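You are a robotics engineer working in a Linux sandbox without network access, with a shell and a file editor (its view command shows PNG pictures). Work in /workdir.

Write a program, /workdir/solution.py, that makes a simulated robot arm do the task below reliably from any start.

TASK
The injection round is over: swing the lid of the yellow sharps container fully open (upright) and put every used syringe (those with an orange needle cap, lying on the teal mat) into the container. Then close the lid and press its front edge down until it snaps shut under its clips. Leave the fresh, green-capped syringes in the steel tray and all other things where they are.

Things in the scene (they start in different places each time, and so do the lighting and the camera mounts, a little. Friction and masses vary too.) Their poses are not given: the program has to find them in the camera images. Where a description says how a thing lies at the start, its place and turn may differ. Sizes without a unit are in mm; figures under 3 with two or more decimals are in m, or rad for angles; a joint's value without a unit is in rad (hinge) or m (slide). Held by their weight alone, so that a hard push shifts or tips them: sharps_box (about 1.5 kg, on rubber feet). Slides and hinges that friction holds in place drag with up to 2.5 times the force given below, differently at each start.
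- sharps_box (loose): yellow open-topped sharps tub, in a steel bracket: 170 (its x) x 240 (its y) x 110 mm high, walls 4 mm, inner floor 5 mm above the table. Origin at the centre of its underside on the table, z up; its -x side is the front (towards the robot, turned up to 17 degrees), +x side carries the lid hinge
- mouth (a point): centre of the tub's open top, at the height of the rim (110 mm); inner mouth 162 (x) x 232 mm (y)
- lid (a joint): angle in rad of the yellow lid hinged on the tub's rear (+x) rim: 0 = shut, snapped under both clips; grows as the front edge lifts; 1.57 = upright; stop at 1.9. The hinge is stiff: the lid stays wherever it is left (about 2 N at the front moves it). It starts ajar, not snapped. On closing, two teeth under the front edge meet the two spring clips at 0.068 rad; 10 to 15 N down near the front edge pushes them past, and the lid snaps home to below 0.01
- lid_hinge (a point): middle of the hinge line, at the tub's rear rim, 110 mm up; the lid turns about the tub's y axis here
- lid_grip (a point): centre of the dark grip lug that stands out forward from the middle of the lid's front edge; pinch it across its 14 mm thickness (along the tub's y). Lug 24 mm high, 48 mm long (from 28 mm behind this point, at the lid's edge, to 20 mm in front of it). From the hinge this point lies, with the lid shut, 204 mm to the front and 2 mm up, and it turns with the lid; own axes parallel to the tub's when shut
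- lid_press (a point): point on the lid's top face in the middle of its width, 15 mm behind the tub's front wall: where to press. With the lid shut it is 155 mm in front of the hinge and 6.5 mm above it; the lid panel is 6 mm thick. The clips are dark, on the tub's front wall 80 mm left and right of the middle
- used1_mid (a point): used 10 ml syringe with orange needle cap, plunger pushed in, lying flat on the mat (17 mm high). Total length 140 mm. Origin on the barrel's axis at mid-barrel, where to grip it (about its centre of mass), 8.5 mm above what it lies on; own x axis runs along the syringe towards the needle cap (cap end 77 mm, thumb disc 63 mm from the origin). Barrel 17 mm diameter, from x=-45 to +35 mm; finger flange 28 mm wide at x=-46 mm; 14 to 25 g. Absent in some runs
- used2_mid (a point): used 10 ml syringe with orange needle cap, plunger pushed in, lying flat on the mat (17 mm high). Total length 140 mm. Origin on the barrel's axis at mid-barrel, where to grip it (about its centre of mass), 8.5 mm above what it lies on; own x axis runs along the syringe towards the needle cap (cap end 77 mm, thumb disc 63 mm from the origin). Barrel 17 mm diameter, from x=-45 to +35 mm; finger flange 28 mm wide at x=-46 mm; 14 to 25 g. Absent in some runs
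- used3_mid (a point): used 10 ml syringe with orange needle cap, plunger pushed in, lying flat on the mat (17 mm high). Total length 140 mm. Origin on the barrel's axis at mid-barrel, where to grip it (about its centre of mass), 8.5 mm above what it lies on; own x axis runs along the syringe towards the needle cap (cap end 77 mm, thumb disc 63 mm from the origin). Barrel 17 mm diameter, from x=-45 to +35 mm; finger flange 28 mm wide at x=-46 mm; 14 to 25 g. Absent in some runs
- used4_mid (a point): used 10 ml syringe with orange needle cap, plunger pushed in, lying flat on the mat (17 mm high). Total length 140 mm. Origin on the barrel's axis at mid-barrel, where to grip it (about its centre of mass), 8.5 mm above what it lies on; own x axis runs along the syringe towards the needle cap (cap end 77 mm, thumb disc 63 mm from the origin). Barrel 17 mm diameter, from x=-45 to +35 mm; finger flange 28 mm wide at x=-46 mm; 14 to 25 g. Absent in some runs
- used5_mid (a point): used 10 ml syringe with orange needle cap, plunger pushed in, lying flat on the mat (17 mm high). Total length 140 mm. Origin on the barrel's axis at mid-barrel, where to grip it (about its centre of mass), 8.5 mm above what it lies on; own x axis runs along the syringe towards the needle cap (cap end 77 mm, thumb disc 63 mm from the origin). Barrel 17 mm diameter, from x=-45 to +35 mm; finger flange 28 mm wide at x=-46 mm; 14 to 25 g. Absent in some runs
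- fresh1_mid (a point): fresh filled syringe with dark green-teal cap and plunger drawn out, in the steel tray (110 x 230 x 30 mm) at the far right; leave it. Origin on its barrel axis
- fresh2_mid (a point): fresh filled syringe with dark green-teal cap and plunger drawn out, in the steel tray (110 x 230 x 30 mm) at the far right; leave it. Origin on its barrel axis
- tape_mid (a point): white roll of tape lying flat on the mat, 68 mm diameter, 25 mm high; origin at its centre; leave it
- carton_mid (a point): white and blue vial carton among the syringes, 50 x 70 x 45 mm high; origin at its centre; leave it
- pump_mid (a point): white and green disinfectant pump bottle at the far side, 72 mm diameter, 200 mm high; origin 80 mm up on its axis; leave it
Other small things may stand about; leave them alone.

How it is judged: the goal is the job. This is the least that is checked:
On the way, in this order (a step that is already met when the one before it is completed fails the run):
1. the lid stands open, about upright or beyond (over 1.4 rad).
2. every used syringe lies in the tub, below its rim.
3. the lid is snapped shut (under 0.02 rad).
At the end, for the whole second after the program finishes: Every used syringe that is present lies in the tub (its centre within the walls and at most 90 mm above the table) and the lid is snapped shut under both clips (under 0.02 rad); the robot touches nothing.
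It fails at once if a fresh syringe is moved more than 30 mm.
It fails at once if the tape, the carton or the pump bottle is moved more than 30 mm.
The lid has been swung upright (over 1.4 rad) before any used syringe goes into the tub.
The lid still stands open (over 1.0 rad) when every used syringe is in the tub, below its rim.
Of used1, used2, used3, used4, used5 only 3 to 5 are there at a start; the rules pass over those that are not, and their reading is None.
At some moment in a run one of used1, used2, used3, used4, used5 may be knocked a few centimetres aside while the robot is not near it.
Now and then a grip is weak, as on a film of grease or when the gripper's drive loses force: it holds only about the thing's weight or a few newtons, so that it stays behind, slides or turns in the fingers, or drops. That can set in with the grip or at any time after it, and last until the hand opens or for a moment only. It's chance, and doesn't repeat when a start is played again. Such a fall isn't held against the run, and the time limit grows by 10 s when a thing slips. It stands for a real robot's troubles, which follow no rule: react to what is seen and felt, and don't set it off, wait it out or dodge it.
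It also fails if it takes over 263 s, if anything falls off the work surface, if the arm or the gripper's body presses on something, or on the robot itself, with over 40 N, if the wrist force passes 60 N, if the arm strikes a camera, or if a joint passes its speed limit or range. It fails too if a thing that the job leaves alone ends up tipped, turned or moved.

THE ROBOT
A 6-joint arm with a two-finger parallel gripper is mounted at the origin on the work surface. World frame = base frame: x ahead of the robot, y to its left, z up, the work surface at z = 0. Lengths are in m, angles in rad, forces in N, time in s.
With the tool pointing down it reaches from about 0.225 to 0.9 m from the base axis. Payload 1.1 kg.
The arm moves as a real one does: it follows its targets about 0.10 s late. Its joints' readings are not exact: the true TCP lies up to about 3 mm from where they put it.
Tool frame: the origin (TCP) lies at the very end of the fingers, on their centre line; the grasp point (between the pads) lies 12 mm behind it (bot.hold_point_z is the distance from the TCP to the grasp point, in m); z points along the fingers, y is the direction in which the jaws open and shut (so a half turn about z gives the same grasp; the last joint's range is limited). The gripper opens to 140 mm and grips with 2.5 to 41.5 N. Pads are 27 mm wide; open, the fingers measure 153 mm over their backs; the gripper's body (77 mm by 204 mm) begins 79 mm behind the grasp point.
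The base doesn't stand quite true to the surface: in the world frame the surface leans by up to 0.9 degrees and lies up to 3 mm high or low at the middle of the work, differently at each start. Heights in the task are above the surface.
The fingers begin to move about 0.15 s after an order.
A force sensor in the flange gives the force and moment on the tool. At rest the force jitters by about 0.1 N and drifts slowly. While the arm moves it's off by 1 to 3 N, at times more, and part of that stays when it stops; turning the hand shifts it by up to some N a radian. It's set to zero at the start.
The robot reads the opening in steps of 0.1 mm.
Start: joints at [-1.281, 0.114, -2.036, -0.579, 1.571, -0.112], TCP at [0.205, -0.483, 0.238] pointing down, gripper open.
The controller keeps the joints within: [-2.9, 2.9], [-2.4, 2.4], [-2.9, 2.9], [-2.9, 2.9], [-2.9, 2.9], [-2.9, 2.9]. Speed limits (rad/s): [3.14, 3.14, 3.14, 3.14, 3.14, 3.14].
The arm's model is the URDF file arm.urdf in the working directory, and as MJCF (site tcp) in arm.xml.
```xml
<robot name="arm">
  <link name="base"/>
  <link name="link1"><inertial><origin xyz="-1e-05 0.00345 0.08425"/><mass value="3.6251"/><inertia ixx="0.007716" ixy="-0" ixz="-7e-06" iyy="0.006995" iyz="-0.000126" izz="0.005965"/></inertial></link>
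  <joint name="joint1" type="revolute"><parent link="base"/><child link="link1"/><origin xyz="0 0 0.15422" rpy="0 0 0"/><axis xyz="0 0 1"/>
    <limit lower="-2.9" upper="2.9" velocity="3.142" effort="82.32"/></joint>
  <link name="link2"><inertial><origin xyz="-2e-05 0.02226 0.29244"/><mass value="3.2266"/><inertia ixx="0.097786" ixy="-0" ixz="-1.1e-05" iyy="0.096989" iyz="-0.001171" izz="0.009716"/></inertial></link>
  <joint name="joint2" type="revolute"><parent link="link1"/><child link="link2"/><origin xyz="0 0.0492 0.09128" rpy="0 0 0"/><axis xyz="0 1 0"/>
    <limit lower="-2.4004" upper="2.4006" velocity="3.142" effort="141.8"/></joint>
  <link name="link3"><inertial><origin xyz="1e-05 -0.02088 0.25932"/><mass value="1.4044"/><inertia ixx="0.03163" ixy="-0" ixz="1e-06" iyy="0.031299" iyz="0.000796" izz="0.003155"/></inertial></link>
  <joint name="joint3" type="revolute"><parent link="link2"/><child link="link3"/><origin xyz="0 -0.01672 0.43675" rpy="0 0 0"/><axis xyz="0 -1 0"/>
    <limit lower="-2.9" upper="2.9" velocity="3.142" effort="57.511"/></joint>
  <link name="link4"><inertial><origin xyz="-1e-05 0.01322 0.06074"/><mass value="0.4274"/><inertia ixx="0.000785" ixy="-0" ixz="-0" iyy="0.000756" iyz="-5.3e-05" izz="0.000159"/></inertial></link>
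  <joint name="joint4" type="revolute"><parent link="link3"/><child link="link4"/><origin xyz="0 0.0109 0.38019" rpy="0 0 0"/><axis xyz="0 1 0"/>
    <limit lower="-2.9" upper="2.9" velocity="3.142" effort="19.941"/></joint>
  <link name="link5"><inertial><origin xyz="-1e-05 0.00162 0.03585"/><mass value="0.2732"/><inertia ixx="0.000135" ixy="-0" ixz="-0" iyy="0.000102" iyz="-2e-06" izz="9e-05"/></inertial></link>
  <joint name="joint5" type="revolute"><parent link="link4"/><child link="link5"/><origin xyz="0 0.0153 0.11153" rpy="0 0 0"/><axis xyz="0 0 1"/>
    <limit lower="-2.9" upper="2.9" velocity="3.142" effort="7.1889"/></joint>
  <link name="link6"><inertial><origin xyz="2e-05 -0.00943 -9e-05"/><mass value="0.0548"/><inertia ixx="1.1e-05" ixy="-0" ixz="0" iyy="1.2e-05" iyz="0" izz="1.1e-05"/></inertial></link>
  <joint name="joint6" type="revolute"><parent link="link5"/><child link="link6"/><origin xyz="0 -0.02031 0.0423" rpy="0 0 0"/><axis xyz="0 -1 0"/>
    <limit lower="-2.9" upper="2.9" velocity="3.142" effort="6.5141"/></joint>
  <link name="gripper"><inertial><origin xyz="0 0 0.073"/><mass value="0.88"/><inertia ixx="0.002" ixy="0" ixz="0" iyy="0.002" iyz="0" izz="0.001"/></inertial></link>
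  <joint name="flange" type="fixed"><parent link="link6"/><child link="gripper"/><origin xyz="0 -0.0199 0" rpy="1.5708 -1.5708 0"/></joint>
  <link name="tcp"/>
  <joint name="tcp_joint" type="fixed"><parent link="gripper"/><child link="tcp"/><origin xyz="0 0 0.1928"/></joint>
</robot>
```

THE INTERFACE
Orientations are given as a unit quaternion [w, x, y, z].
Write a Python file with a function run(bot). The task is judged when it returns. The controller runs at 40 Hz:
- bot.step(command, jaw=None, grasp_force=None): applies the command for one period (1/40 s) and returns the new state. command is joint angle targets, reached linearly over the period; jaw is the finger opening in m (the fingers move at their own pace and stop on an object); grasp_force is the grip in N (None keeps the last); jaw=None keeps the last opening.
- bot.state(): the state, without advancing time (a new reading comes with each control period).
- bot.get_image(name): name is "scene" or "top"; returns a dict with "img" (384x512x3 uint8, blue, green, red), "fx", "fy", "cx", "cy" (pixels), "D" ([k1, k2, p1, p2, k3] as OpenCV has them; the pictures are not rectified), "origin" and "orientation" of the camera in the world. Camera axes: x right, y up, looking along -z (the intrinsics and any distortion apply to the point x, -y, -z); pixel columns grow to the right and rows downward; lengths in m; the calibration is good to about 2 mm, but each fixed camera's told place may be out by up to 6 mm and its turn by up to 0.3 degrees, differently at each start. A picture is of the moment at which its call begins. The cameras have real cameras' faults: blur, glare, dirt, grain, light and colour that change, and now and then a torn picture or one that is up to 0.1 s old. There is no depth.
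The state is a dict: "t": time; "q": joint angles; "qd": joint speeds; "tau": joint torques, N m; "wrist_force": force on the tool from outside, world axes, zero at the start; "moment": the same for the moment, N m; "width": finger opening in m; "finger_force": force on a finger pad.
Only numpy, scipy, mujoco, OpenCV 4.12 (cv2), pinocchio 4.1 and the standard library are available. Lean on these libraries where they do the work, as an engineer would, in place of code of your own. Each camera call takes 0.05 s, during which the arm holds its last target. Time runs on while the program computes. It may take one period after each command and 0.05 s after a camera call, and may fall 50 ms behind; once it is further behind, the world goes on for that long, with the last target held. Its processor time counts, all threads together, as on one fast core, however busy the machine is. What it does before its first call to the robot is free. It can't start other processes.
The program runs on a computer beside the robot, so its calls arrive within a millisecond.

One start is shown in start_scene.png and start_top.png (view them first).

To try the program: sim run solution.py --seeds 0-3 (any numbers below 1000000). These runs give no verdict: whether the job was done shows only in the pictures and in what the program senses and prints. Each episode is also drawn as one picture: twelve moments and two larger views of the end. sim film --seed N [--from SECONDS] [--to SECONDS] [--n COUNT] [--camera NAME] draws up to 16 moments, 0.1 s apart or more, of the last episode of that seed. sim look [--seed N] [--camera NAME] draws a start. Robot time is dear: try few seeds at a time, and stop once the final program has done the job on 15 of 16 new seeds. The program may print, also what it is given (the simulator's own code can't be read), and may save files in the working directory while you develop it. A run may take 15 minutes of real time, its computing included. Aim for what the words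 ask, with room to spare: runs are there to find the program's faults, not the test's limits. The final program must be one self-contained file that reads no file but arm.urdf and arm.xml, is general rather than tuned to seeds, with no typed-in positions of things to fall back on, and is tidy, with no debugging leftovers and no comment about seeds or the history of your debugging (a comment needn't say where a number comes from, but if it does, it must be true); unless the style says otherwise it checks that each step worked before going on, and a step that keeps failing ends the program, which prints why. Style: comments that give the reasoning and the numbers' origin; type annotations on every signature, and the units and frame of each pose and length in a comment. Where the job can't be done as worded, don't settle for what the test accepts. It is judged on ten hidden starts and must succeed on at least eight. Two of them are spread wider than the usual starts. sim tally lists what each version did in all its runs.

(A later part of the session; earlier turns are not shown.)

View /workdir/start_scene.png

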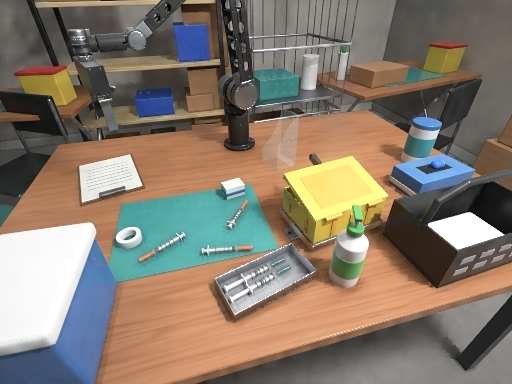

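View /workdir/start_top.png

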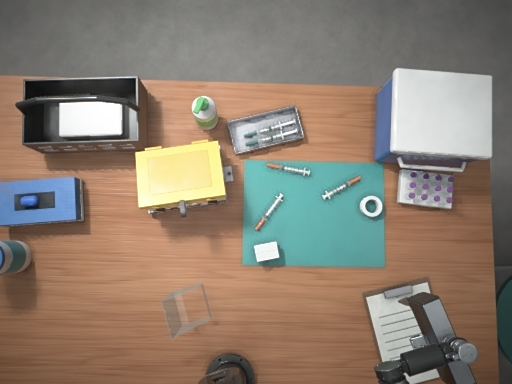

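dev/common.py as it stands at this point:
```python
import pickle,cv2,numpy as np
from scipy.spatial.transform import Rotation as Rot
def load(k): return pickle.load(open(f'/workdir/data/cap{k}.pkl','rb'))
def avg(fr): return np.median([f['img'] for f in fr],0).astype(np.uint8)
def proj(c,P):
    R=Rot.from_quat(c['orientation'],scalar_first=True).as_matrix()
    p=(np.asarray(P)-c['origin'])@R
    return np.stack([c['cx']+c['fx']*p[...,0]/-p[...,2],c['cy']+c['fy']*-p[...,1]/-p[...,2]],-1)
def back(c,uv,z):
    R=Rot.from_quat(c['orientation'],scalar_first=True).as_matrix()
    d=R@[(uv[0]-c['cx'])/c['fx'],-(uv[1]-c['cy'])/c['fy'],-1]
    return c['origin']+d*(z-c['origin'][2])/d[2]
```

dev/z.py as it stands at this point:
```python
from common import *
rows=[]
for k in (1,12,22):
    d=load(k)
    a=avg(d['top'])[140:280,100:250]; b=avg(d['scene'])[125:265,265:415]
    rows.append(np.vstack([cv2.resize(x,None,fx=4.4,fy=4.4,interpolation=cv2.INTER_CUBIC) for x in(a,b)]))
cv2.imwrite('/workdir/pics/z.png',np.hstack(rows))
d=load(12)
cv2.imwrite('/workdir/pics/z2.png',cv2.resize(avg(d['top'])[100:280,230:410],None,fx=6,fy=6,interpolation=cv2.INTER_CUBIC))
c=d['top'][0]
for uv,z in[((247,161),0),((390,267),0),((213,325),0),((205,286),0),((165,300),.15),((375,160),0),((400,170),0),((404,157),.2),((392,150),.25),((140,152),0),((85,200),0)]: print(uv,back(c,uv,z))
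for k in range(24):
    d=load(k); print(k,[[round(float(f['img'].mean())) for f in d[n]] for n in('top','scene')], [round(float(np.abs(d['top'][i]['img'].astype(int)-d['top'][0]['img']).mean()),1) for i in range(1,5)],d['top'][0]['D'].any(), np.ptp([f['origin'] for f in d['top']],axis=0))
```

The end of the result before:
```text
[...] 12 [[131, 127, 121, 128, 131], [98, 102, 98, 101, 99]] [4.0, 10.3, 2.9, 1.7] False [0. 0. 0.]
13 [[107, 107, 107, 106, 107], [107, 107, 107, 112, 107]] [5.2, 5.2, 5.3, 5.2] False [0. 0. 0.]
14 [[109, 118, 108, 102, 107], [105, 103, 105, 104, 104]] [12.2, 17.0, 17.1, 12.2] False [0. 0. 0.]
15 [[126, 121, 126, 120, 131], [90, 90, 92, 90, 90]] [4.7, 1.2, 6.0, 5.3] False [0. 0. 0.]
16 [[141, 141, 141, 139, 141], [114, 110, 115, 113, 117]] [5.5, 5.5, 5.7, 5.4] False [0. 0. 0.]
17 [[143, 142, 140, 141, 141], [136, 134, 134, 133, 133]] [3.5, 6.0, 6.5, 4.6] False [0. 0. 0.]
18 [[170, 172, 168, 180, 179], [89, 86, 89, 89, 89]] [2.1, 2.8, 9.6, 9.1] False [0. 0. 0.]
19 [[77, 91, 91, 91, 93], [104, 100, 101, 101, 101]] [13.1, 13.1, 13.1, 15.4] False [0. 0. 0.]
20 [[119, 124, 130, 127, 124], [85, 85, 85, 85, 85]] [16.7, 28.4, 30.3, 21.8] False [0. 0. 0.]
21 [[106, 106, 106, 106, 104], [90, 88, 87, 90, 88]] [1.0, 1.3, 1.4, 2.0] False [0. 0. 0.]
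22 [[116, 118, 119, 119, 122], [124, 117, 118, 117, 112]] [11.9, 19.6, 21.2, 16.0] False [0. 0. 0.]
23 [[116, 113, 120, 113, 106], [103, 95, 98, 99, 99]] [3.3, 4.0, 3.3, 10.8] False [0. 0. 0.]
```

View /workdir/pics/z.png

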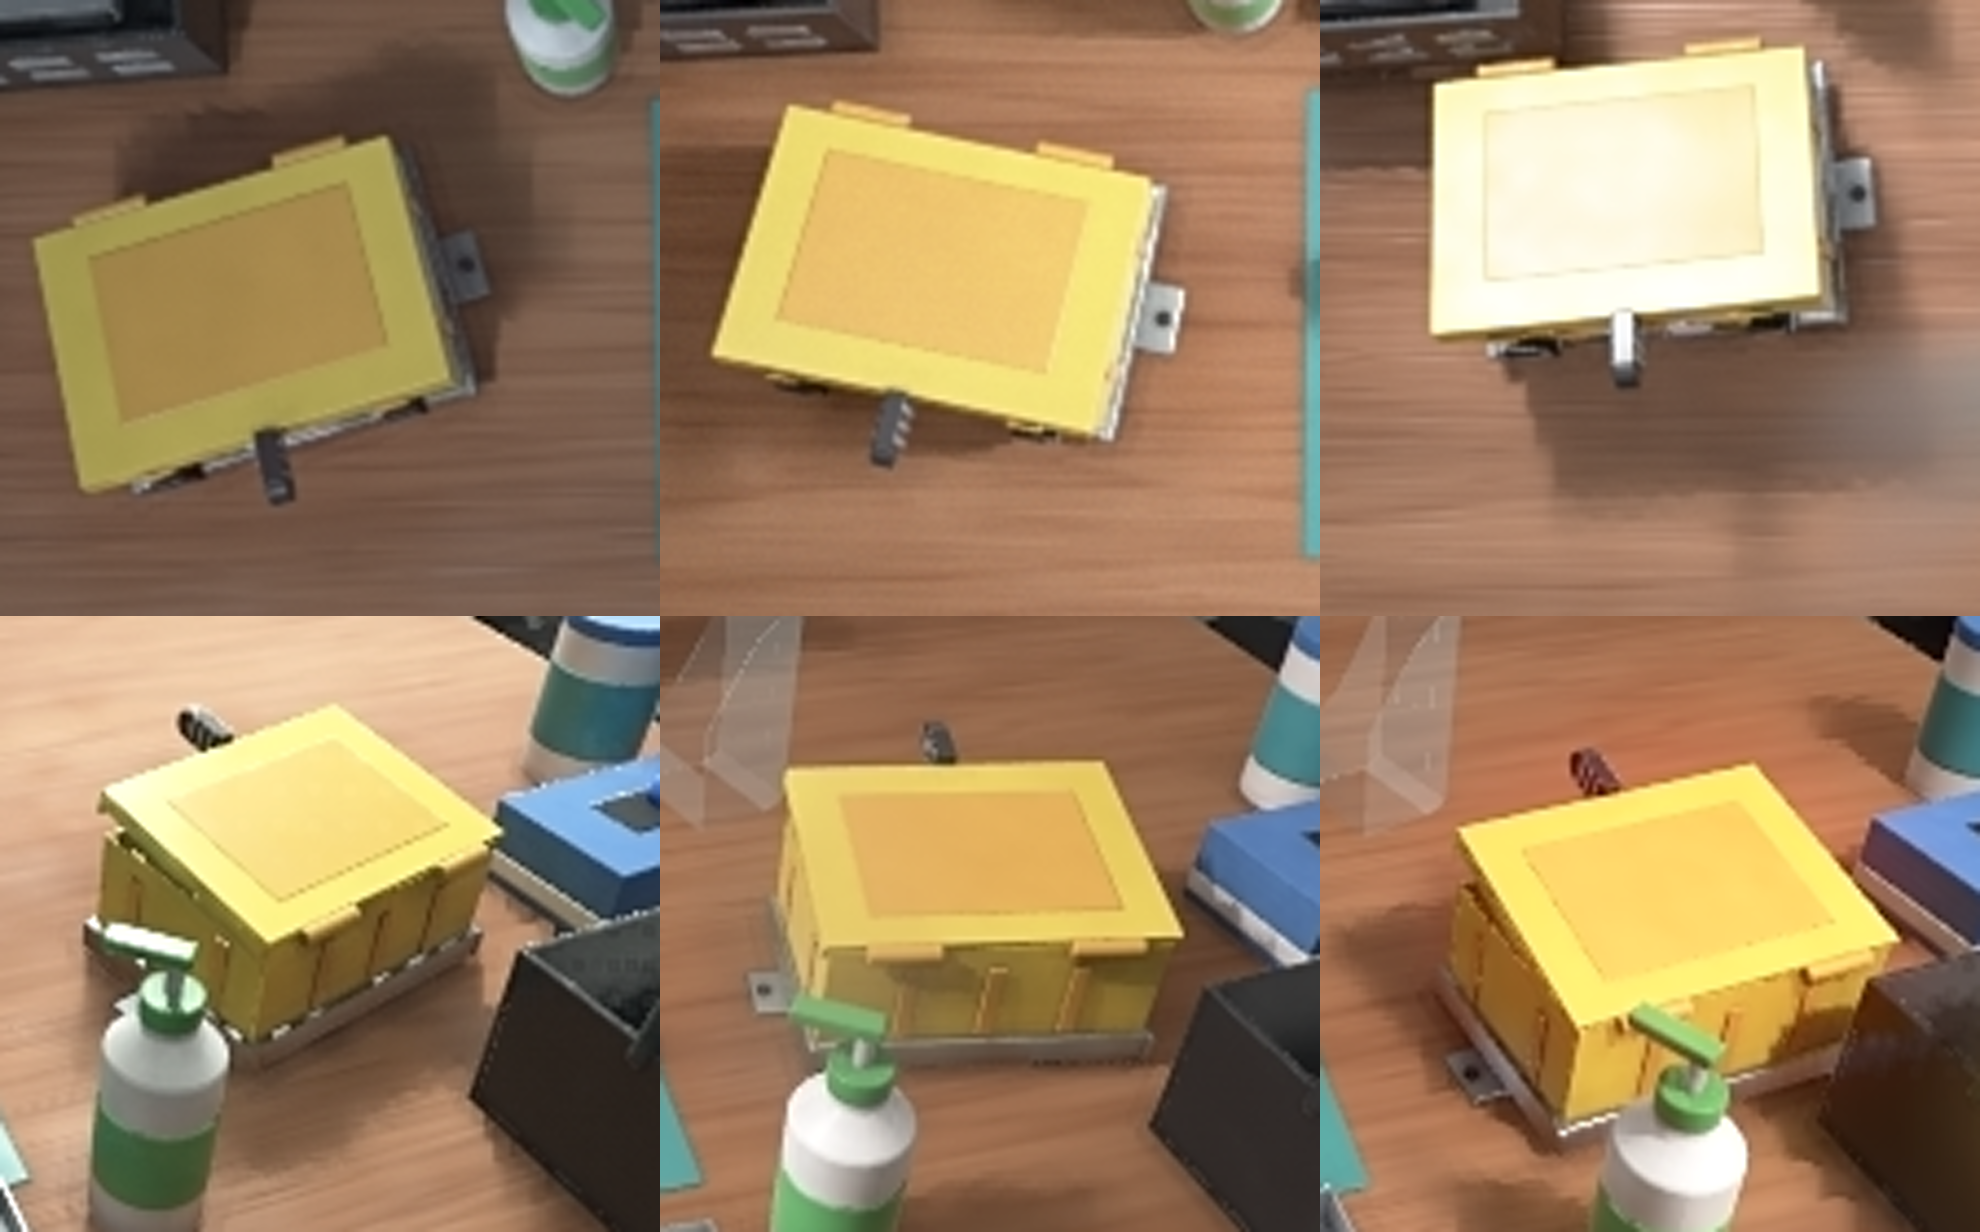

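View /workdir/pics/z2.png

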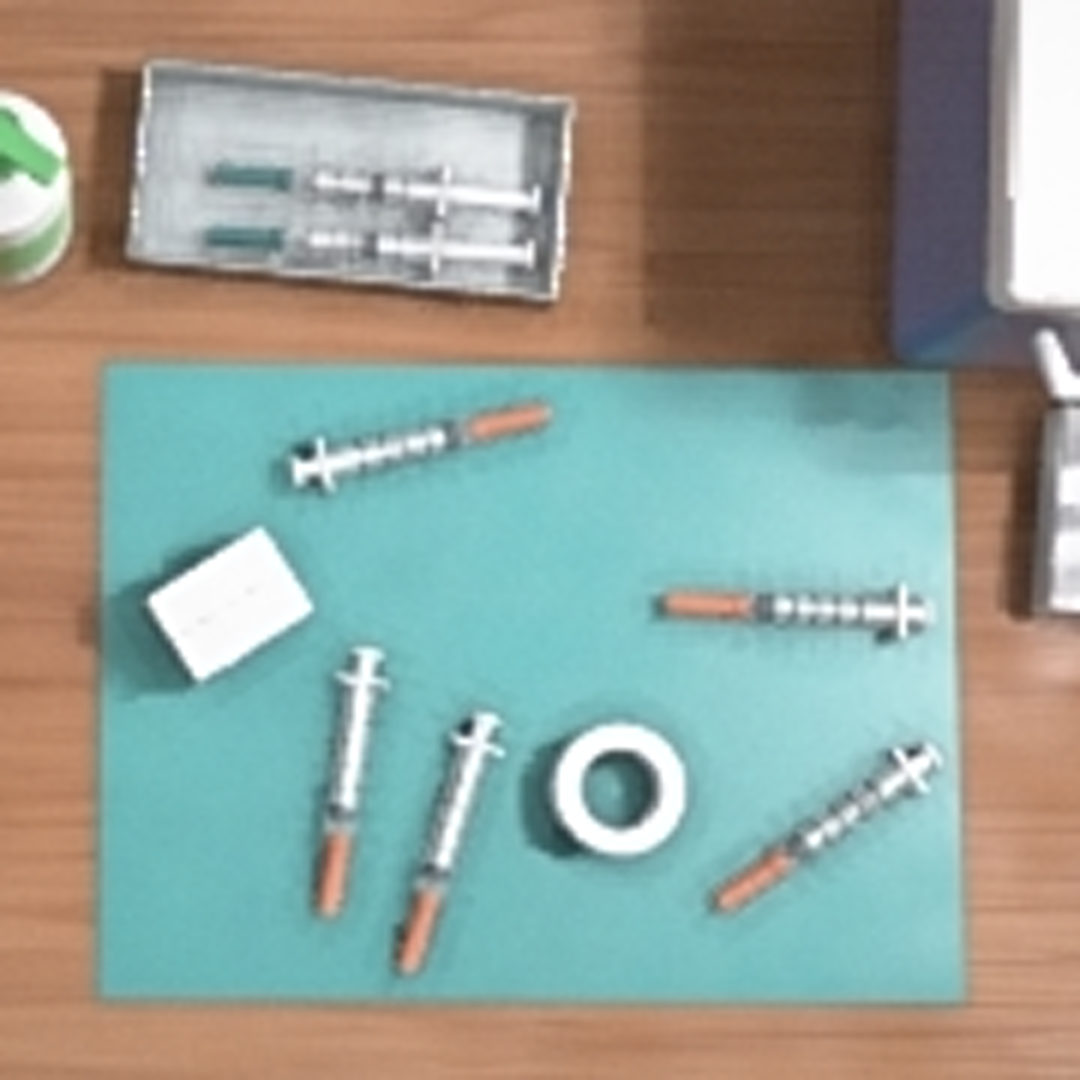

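```bash
cd /workdir; cat > dev/cap2.py <<'E'
import pickle, glob, numpy as np, pinocchio as pin
from scipy.spatial.transform import Rotation as Rot
m=pin.buildModelFromUrdf('arm.urdf');dt=m.createData();F=m.getFrameId('tcp')
def fk(q):
    pin.framesForwardKinematics(m,dt,q);return dt.oMf[F].translation.copy(),dt.oMf[F].rotation.copy()
def ik(p,R,q):
    q=q.copy()
    for i in range(200):
        a,B=fk(q);e=np.r_[p-a,pin.log3(R@B.T)]
        if np.linalg.norm(e)<1e-6:break
        J=pin.computeFrameJacobian(m,dt,q,F,pin.LOCAL_WORLD_ALIGNED)
        d=J.T@np.linalg.solve(J@J.T+1e-5*np.eye(6),e);q+=d*min(1,.2/abs(d).max())
    return q
def run(bot):
    q=bot.state()['q'].copy();print(fk(q))
    out=[]
    def go(q1,T,jaw):
        nonlocal q
        n=int(T*40)
        for i in range(1,n+1):
            s=i/n;s=s*s*(3-2*s);bot.step(q+(q1-q)*s,jaw)
        q=q1
    def snap():
        out.append(dict(state=bot.state(),top=[bot.get_image('top') for i in range(3)],scene=[bot.get_image('scene') for i in range(3)],pose=fk(bot.state()['q'])))
        print(out[-1]['state']['q'].round(2),out[-1]['state']['wrist_force'].round(2),out[-1]['state']['width'],out[-1]['pose'][0])
    snap()
    D=np.diag([-1.,1,-1])
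    R=Rot.from_euler('y',-55,degrees=True).as_matrix()@D
    go(ik(np.array([.56,-.25,.12]),R,q),2.5,.14);go(q,.5,.14);snap()
    w=[]
    for i in range(60): w.append(bot.step(q,.05)['width'])
    print(np.round(w[::3],4))
    snap()
    go(q,1,0.);snap()
    go(ik(np.array([.5,-.25,.12]),D,q),2,.05);go(q,.5,.05);snap()
    k=len(glob.glob('/workdir/data/hand*.pkl'));pickle.dump(out,open(f'/workdir/data/hand{k}.pkl','wb'))
E
sim run dev/cap2.py --seeds 12
cat > dev/z.py <<'E'
from common import *
o=pickle.load(open('/workdir/data/hand0.pkl','rb'))
cols=[]
for d in o[1:]:
    r=[]
    for n in('top','scene'):
        u,v=proj(d[n][0],d['pose'][0]);x,y=int(u)-50,int(v)-(30 if n=='top' else 80)
        im=cv2.resize(avg(d[n])[y:y+110,x:x+100],None,fx=5,fy=5,interpolation=cv2.INTER_CUBIC)
        cv2.circle(im,(int((u-x+.5)*5),int((v-y+.5)*5)),3,(0,0,255),-1);r.append(im)
    cols.append(np.vstack(r))
cv2.imwrite('/workdir/pics/z.png',np.hstack(cols))
cv2.imwrite('/workdir/pics/z2.png',np.vstack([np.hstack([f['img'] for f in load(k)['top'][:4]]) for k in(11,20,22)]))
for k in range(24):
  for n in('top','scene'):
    g=[cv2.cvtColor(f['img'],6).astype(np.float32) for f in load(k)[n]]
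    print(k,n,np.abs([cv2.phaseCorrelate(g[0],x)[0] for x in g[1:]]).max().round(2),end='; ')
E
python3 dev/z.py
```

View /workdir/pics/z.png

View /workdir/pics/z2.png

```text
seed 12: ran (10.8 s)
  peaks (forces smoothed over 0.04 s; joint_speed as a share of its limit): {'wrist_N': 0.46, 'joint_speed': 0.53}
  printed:
    (array([ 0.20526566, -0.48295369,  0.23829798]), array([[ 3.91086348e-01, -9.20353954e-01, -2.58671103e-04],
           [-9.20353452e-01, -3.91086408e-01,  9.71752223e-04],
           [-9.95518754e-04, -1.41970185e-04, -9.99999494e-01]]))
    [-1.28  0.11 -2.04 -0.58  1.57 -0.11] [0. 0. 0.] 0.139683 [ 0.20526309 -0.48297544  0.23834343]
    [-0.73  0.89 -2.26 -2.39  2.15  2.67] [0.9  0.4  0.47] 0.139683 [ 0.56002875 -0.25003266  0.1200356 ]
    [0.1397 0.1397 0.1381 0.1261 0.1107 0.0945 0.0783 0.0619 0.0525 0.0505
     0.0501 0.05   0.05   0.05   0.05   0.05   0.05   0.05   0.05   0.05  ]
    [-0.73  0.89 -2.26 -2.39  2.15  2.67] [0.59 0.92 0.22] 0.049995 [ 0.56001553 -0.24998271  0.12004987]
    [-0.73  0.89 -2.26 -2.39  2.15  2.67] [0.68 1.01 0.25] 0.000505 [ 0.56001028 -0.24995611  0.12004354]
    [-0.57  0.39 -2.08 -0.9   1.57  2.57] [0.08 1.4  0.62] 0.049995 [ 0.5000093  -0.2499468   0.11992767]
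seed 12 drawn, picture: /workdir/pics/film_25_12.png
1 run
0 top 0.01; 0 scene 0.02; 1 top 0.01; 1 scene 0.0; 2 top 0.03; 2 scene 0.0; 3 top 0.01; 3 scene 0.0; 4 top 0.01; 4 scene 0.0; 5 top 0.01; 5 scene 0.02; 6 top 0.04; 6 scene 0.02; 7 top 0.01; 7 scene 0.0; 8 top 0.01; 8 scene 0.0; 9 top 0.02; 9 scene 0.01; 10 top 0.03; 10 scene 0.0; 11 top 0.03; 11 scene 0.01; 12 top 0.01; 12 scene 0.0; 13 top 0.02; 13 scene 0.0; 14 top 0.02; 14 scene 0.01; 15 top 0.02; 15 scene 0.01; 16 top 0.02; 16 scene 0.01; 17 top 0.01; 17 scene 0.0; 18 top 0.01; 18 scene 0.0; 19 top 0.01; 19 scene 0.01; 20 top 0.04; 20 scene 0.0; 21 top 0.01; 21 scene 0.01; 22 top 0.02; 22 scene 0.0; 23 top 0.01; 23 scene 0.01;
```

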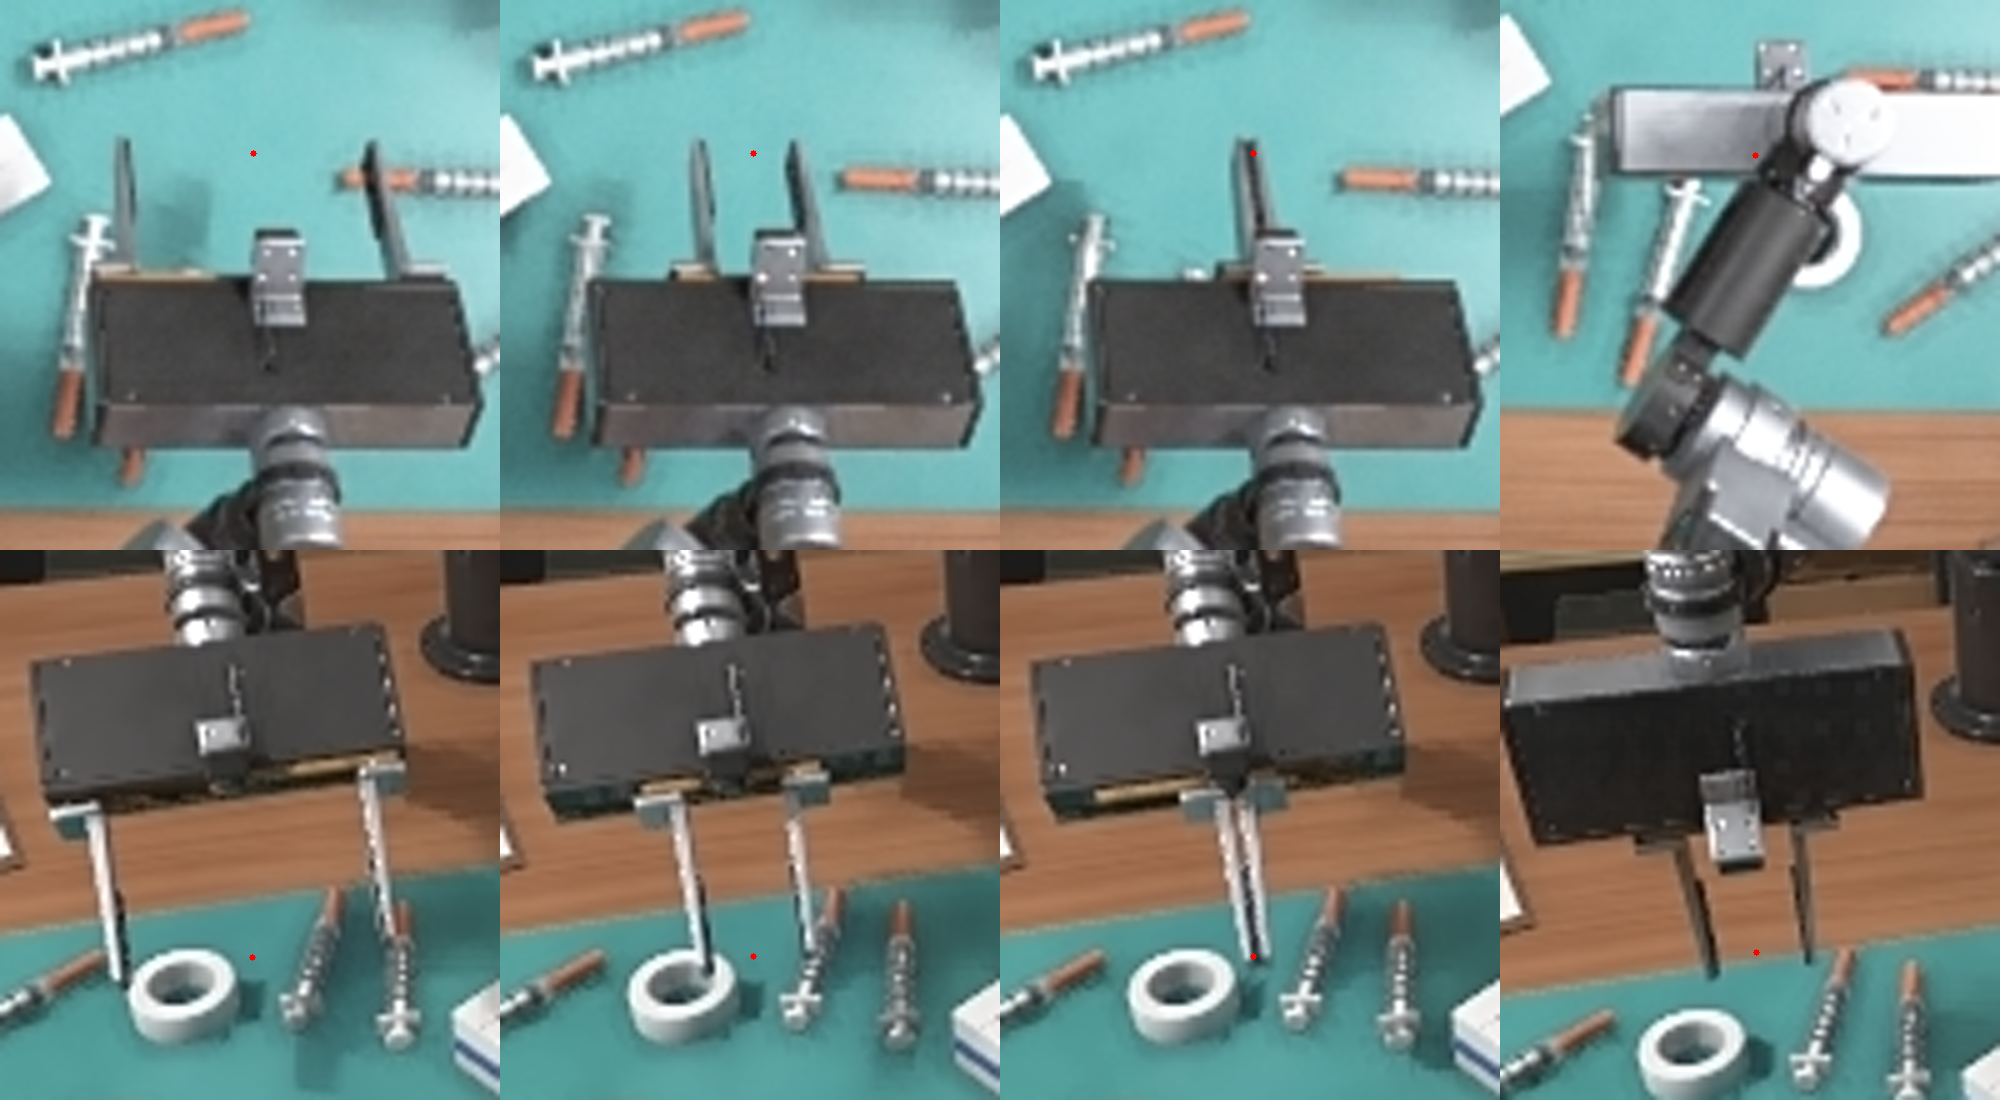

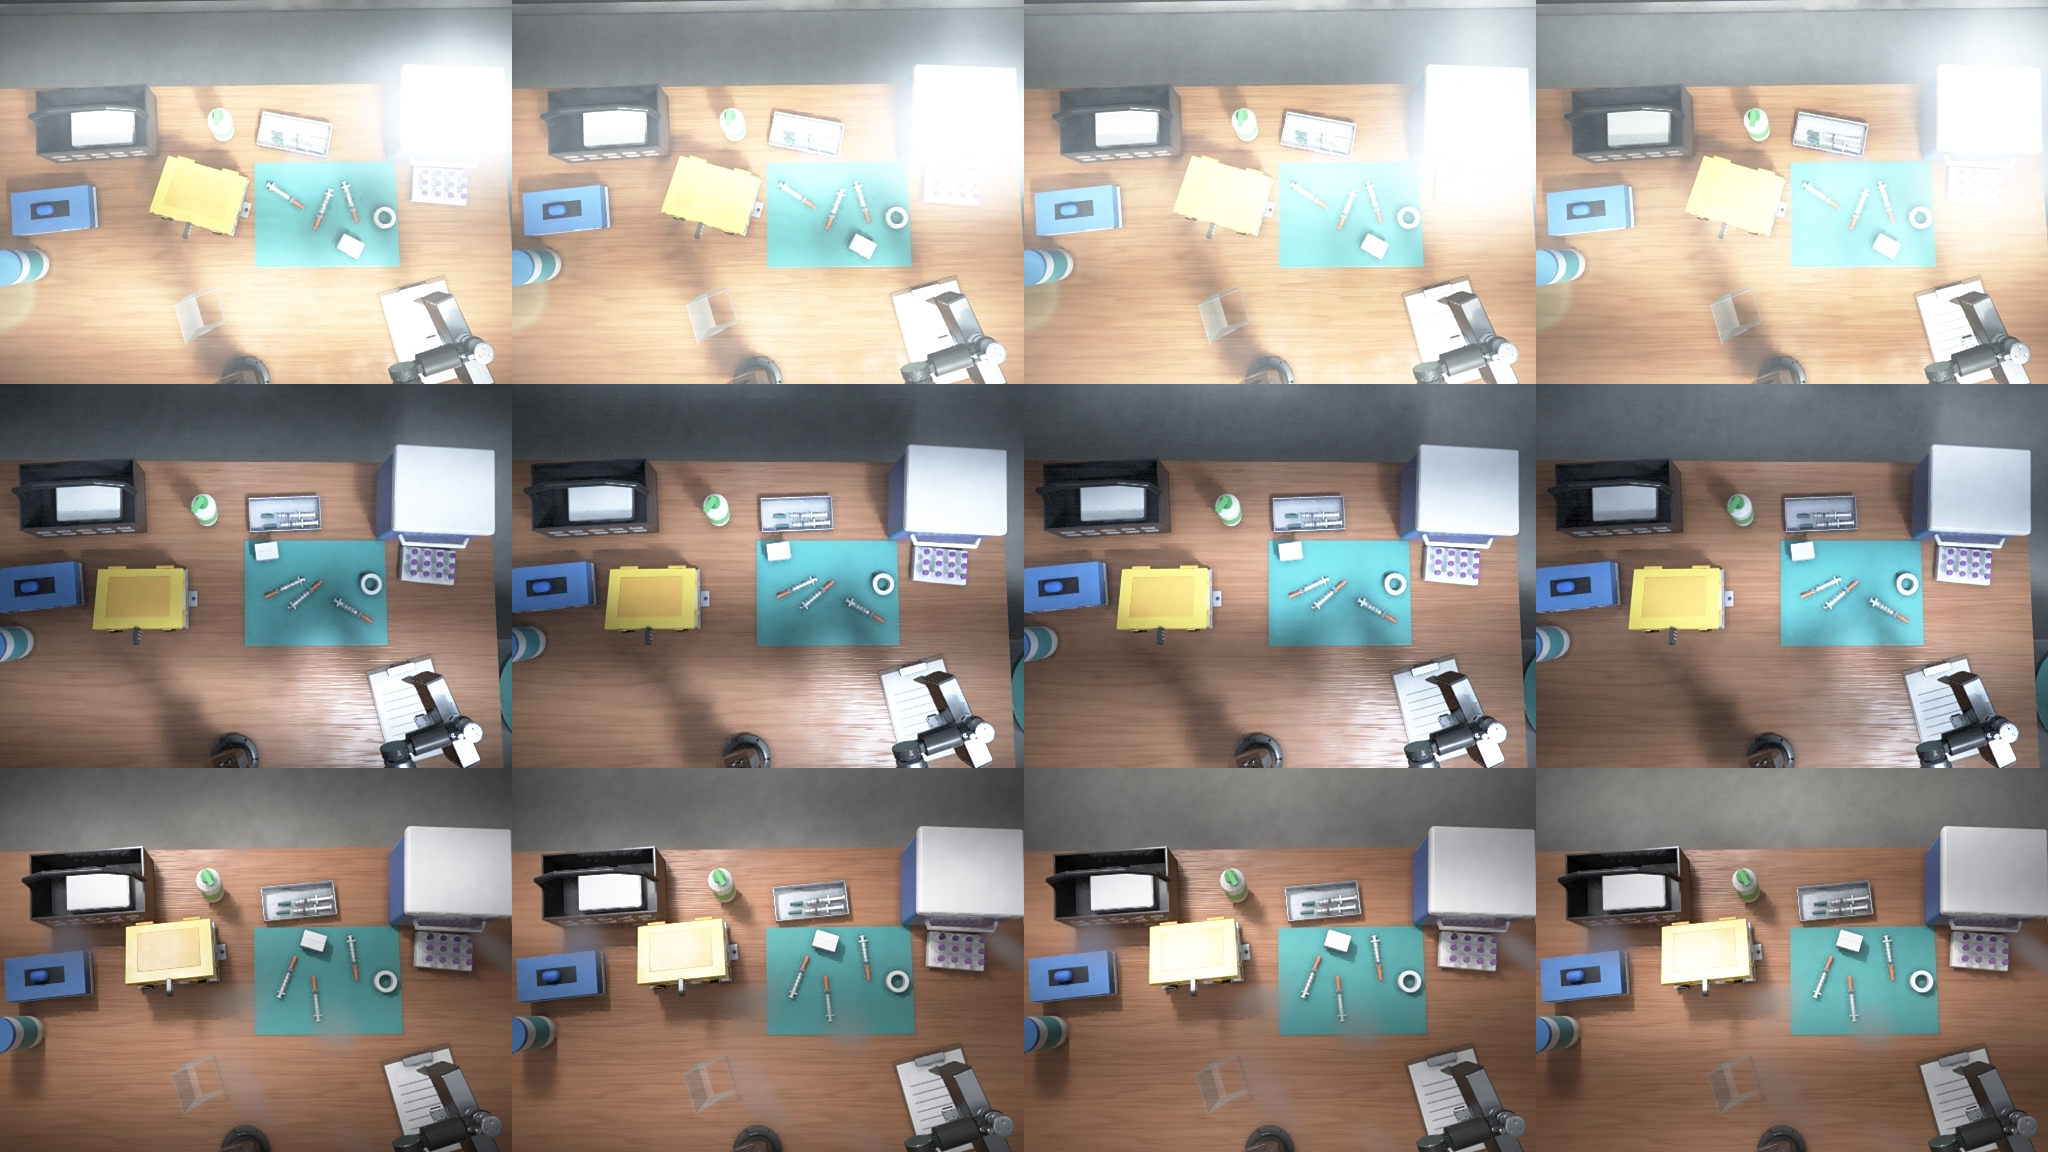

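```bash
cd /workdir; cat > dev/dims.py <<'E'
from common import *
from scipy.optimize import least_squares
# hand-picked corners in the earlier 4.4x zoom: outer (rear-left, rear-right, front-right, front-left), inner likewise
T={1:([(35,239),(388,136),(452,384),(81,492)],[(89,257),(348,182),(386,343),(122,422)]),
12:([(789,105),(1152,178),(1098,438),(712,355)],[(826,149),(1087,203),(1048,374),(777,317)]),
22:([(1435,85),(1803,46),(1820,296),(1430,336)],[(1484,112),(1755,85),(1763,253),(1485,281)])}
S={1:([(503,832),(269,941),(101,793),(335,704)],[(448,826),(281,899),(169,804),(337,739)]),
12:([(1183,936),(824,945),(786,770),(1103,762)],[(1122,911),(869,917),(838,793),(1080,790)]),
22:([(1899,939),(1580,1026),(1456,829),(1755,765)],[(1834,923),(1606,981),(1522,849),(1743,799)])}
def model(p,d):
    x,y,yaw,a=p[:4];r,f,w,r2,f2,w2=d
    L=np.array([(r,w,0),(r,-w,0),(f,-w,0),(f,w,0),(r2,w2,0),(r2,-w2,0),(f2,-w2,0),(f2,w2,0)])+[0,0,.0065]
    return Rot.from_euler('z',yaw).apply(Rot.from_euler('y',a).apply(L)+[.085,0,.11])+[x,y,0]
D={k:load(k) for k in T}
def res(v):
    o=[]
    for i,k in enumerate(T):
        p=v[5+6*i:11+6*i];P=model(p,np.r_[0,v[:5]])
        t=(np.array(sum(T[k],[]))-[660*i,0]+.5)/4.4-.5+[100,140]
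        s=(np.array(sum(S[k],[]))-[660*i,616]+.5)/4.4-.5+[265,125]
        o+=[(proj(D[k]['top'][0],P)-t).ravel(),(proj(D[k]['scene'][0],P)+p[4:]-s).ravel()]
    return np.concatenate(o)
r=least_squares(res,[-.176,.124,-.03,-.15,.09]+[.55,.2,0,.2,0,0]*3)
print(r.x[:5].round(4),r.x[5:].reshape(3,6).round(3),r.fun.std())
E
python3 dev/dims.py
```

```text
[-0.1764  0.124  -0.0247 -0.1424  0.0895] [[ 0.522  0.254  0.266  0.194 -1.463  2.167]
 [ 0.542  0.215 -0.198  0.194 -0.672  1.71 ]
 [ 0.593  0.211  0.091  0.253  1.249  0.243]] 0.48332912983806053
```

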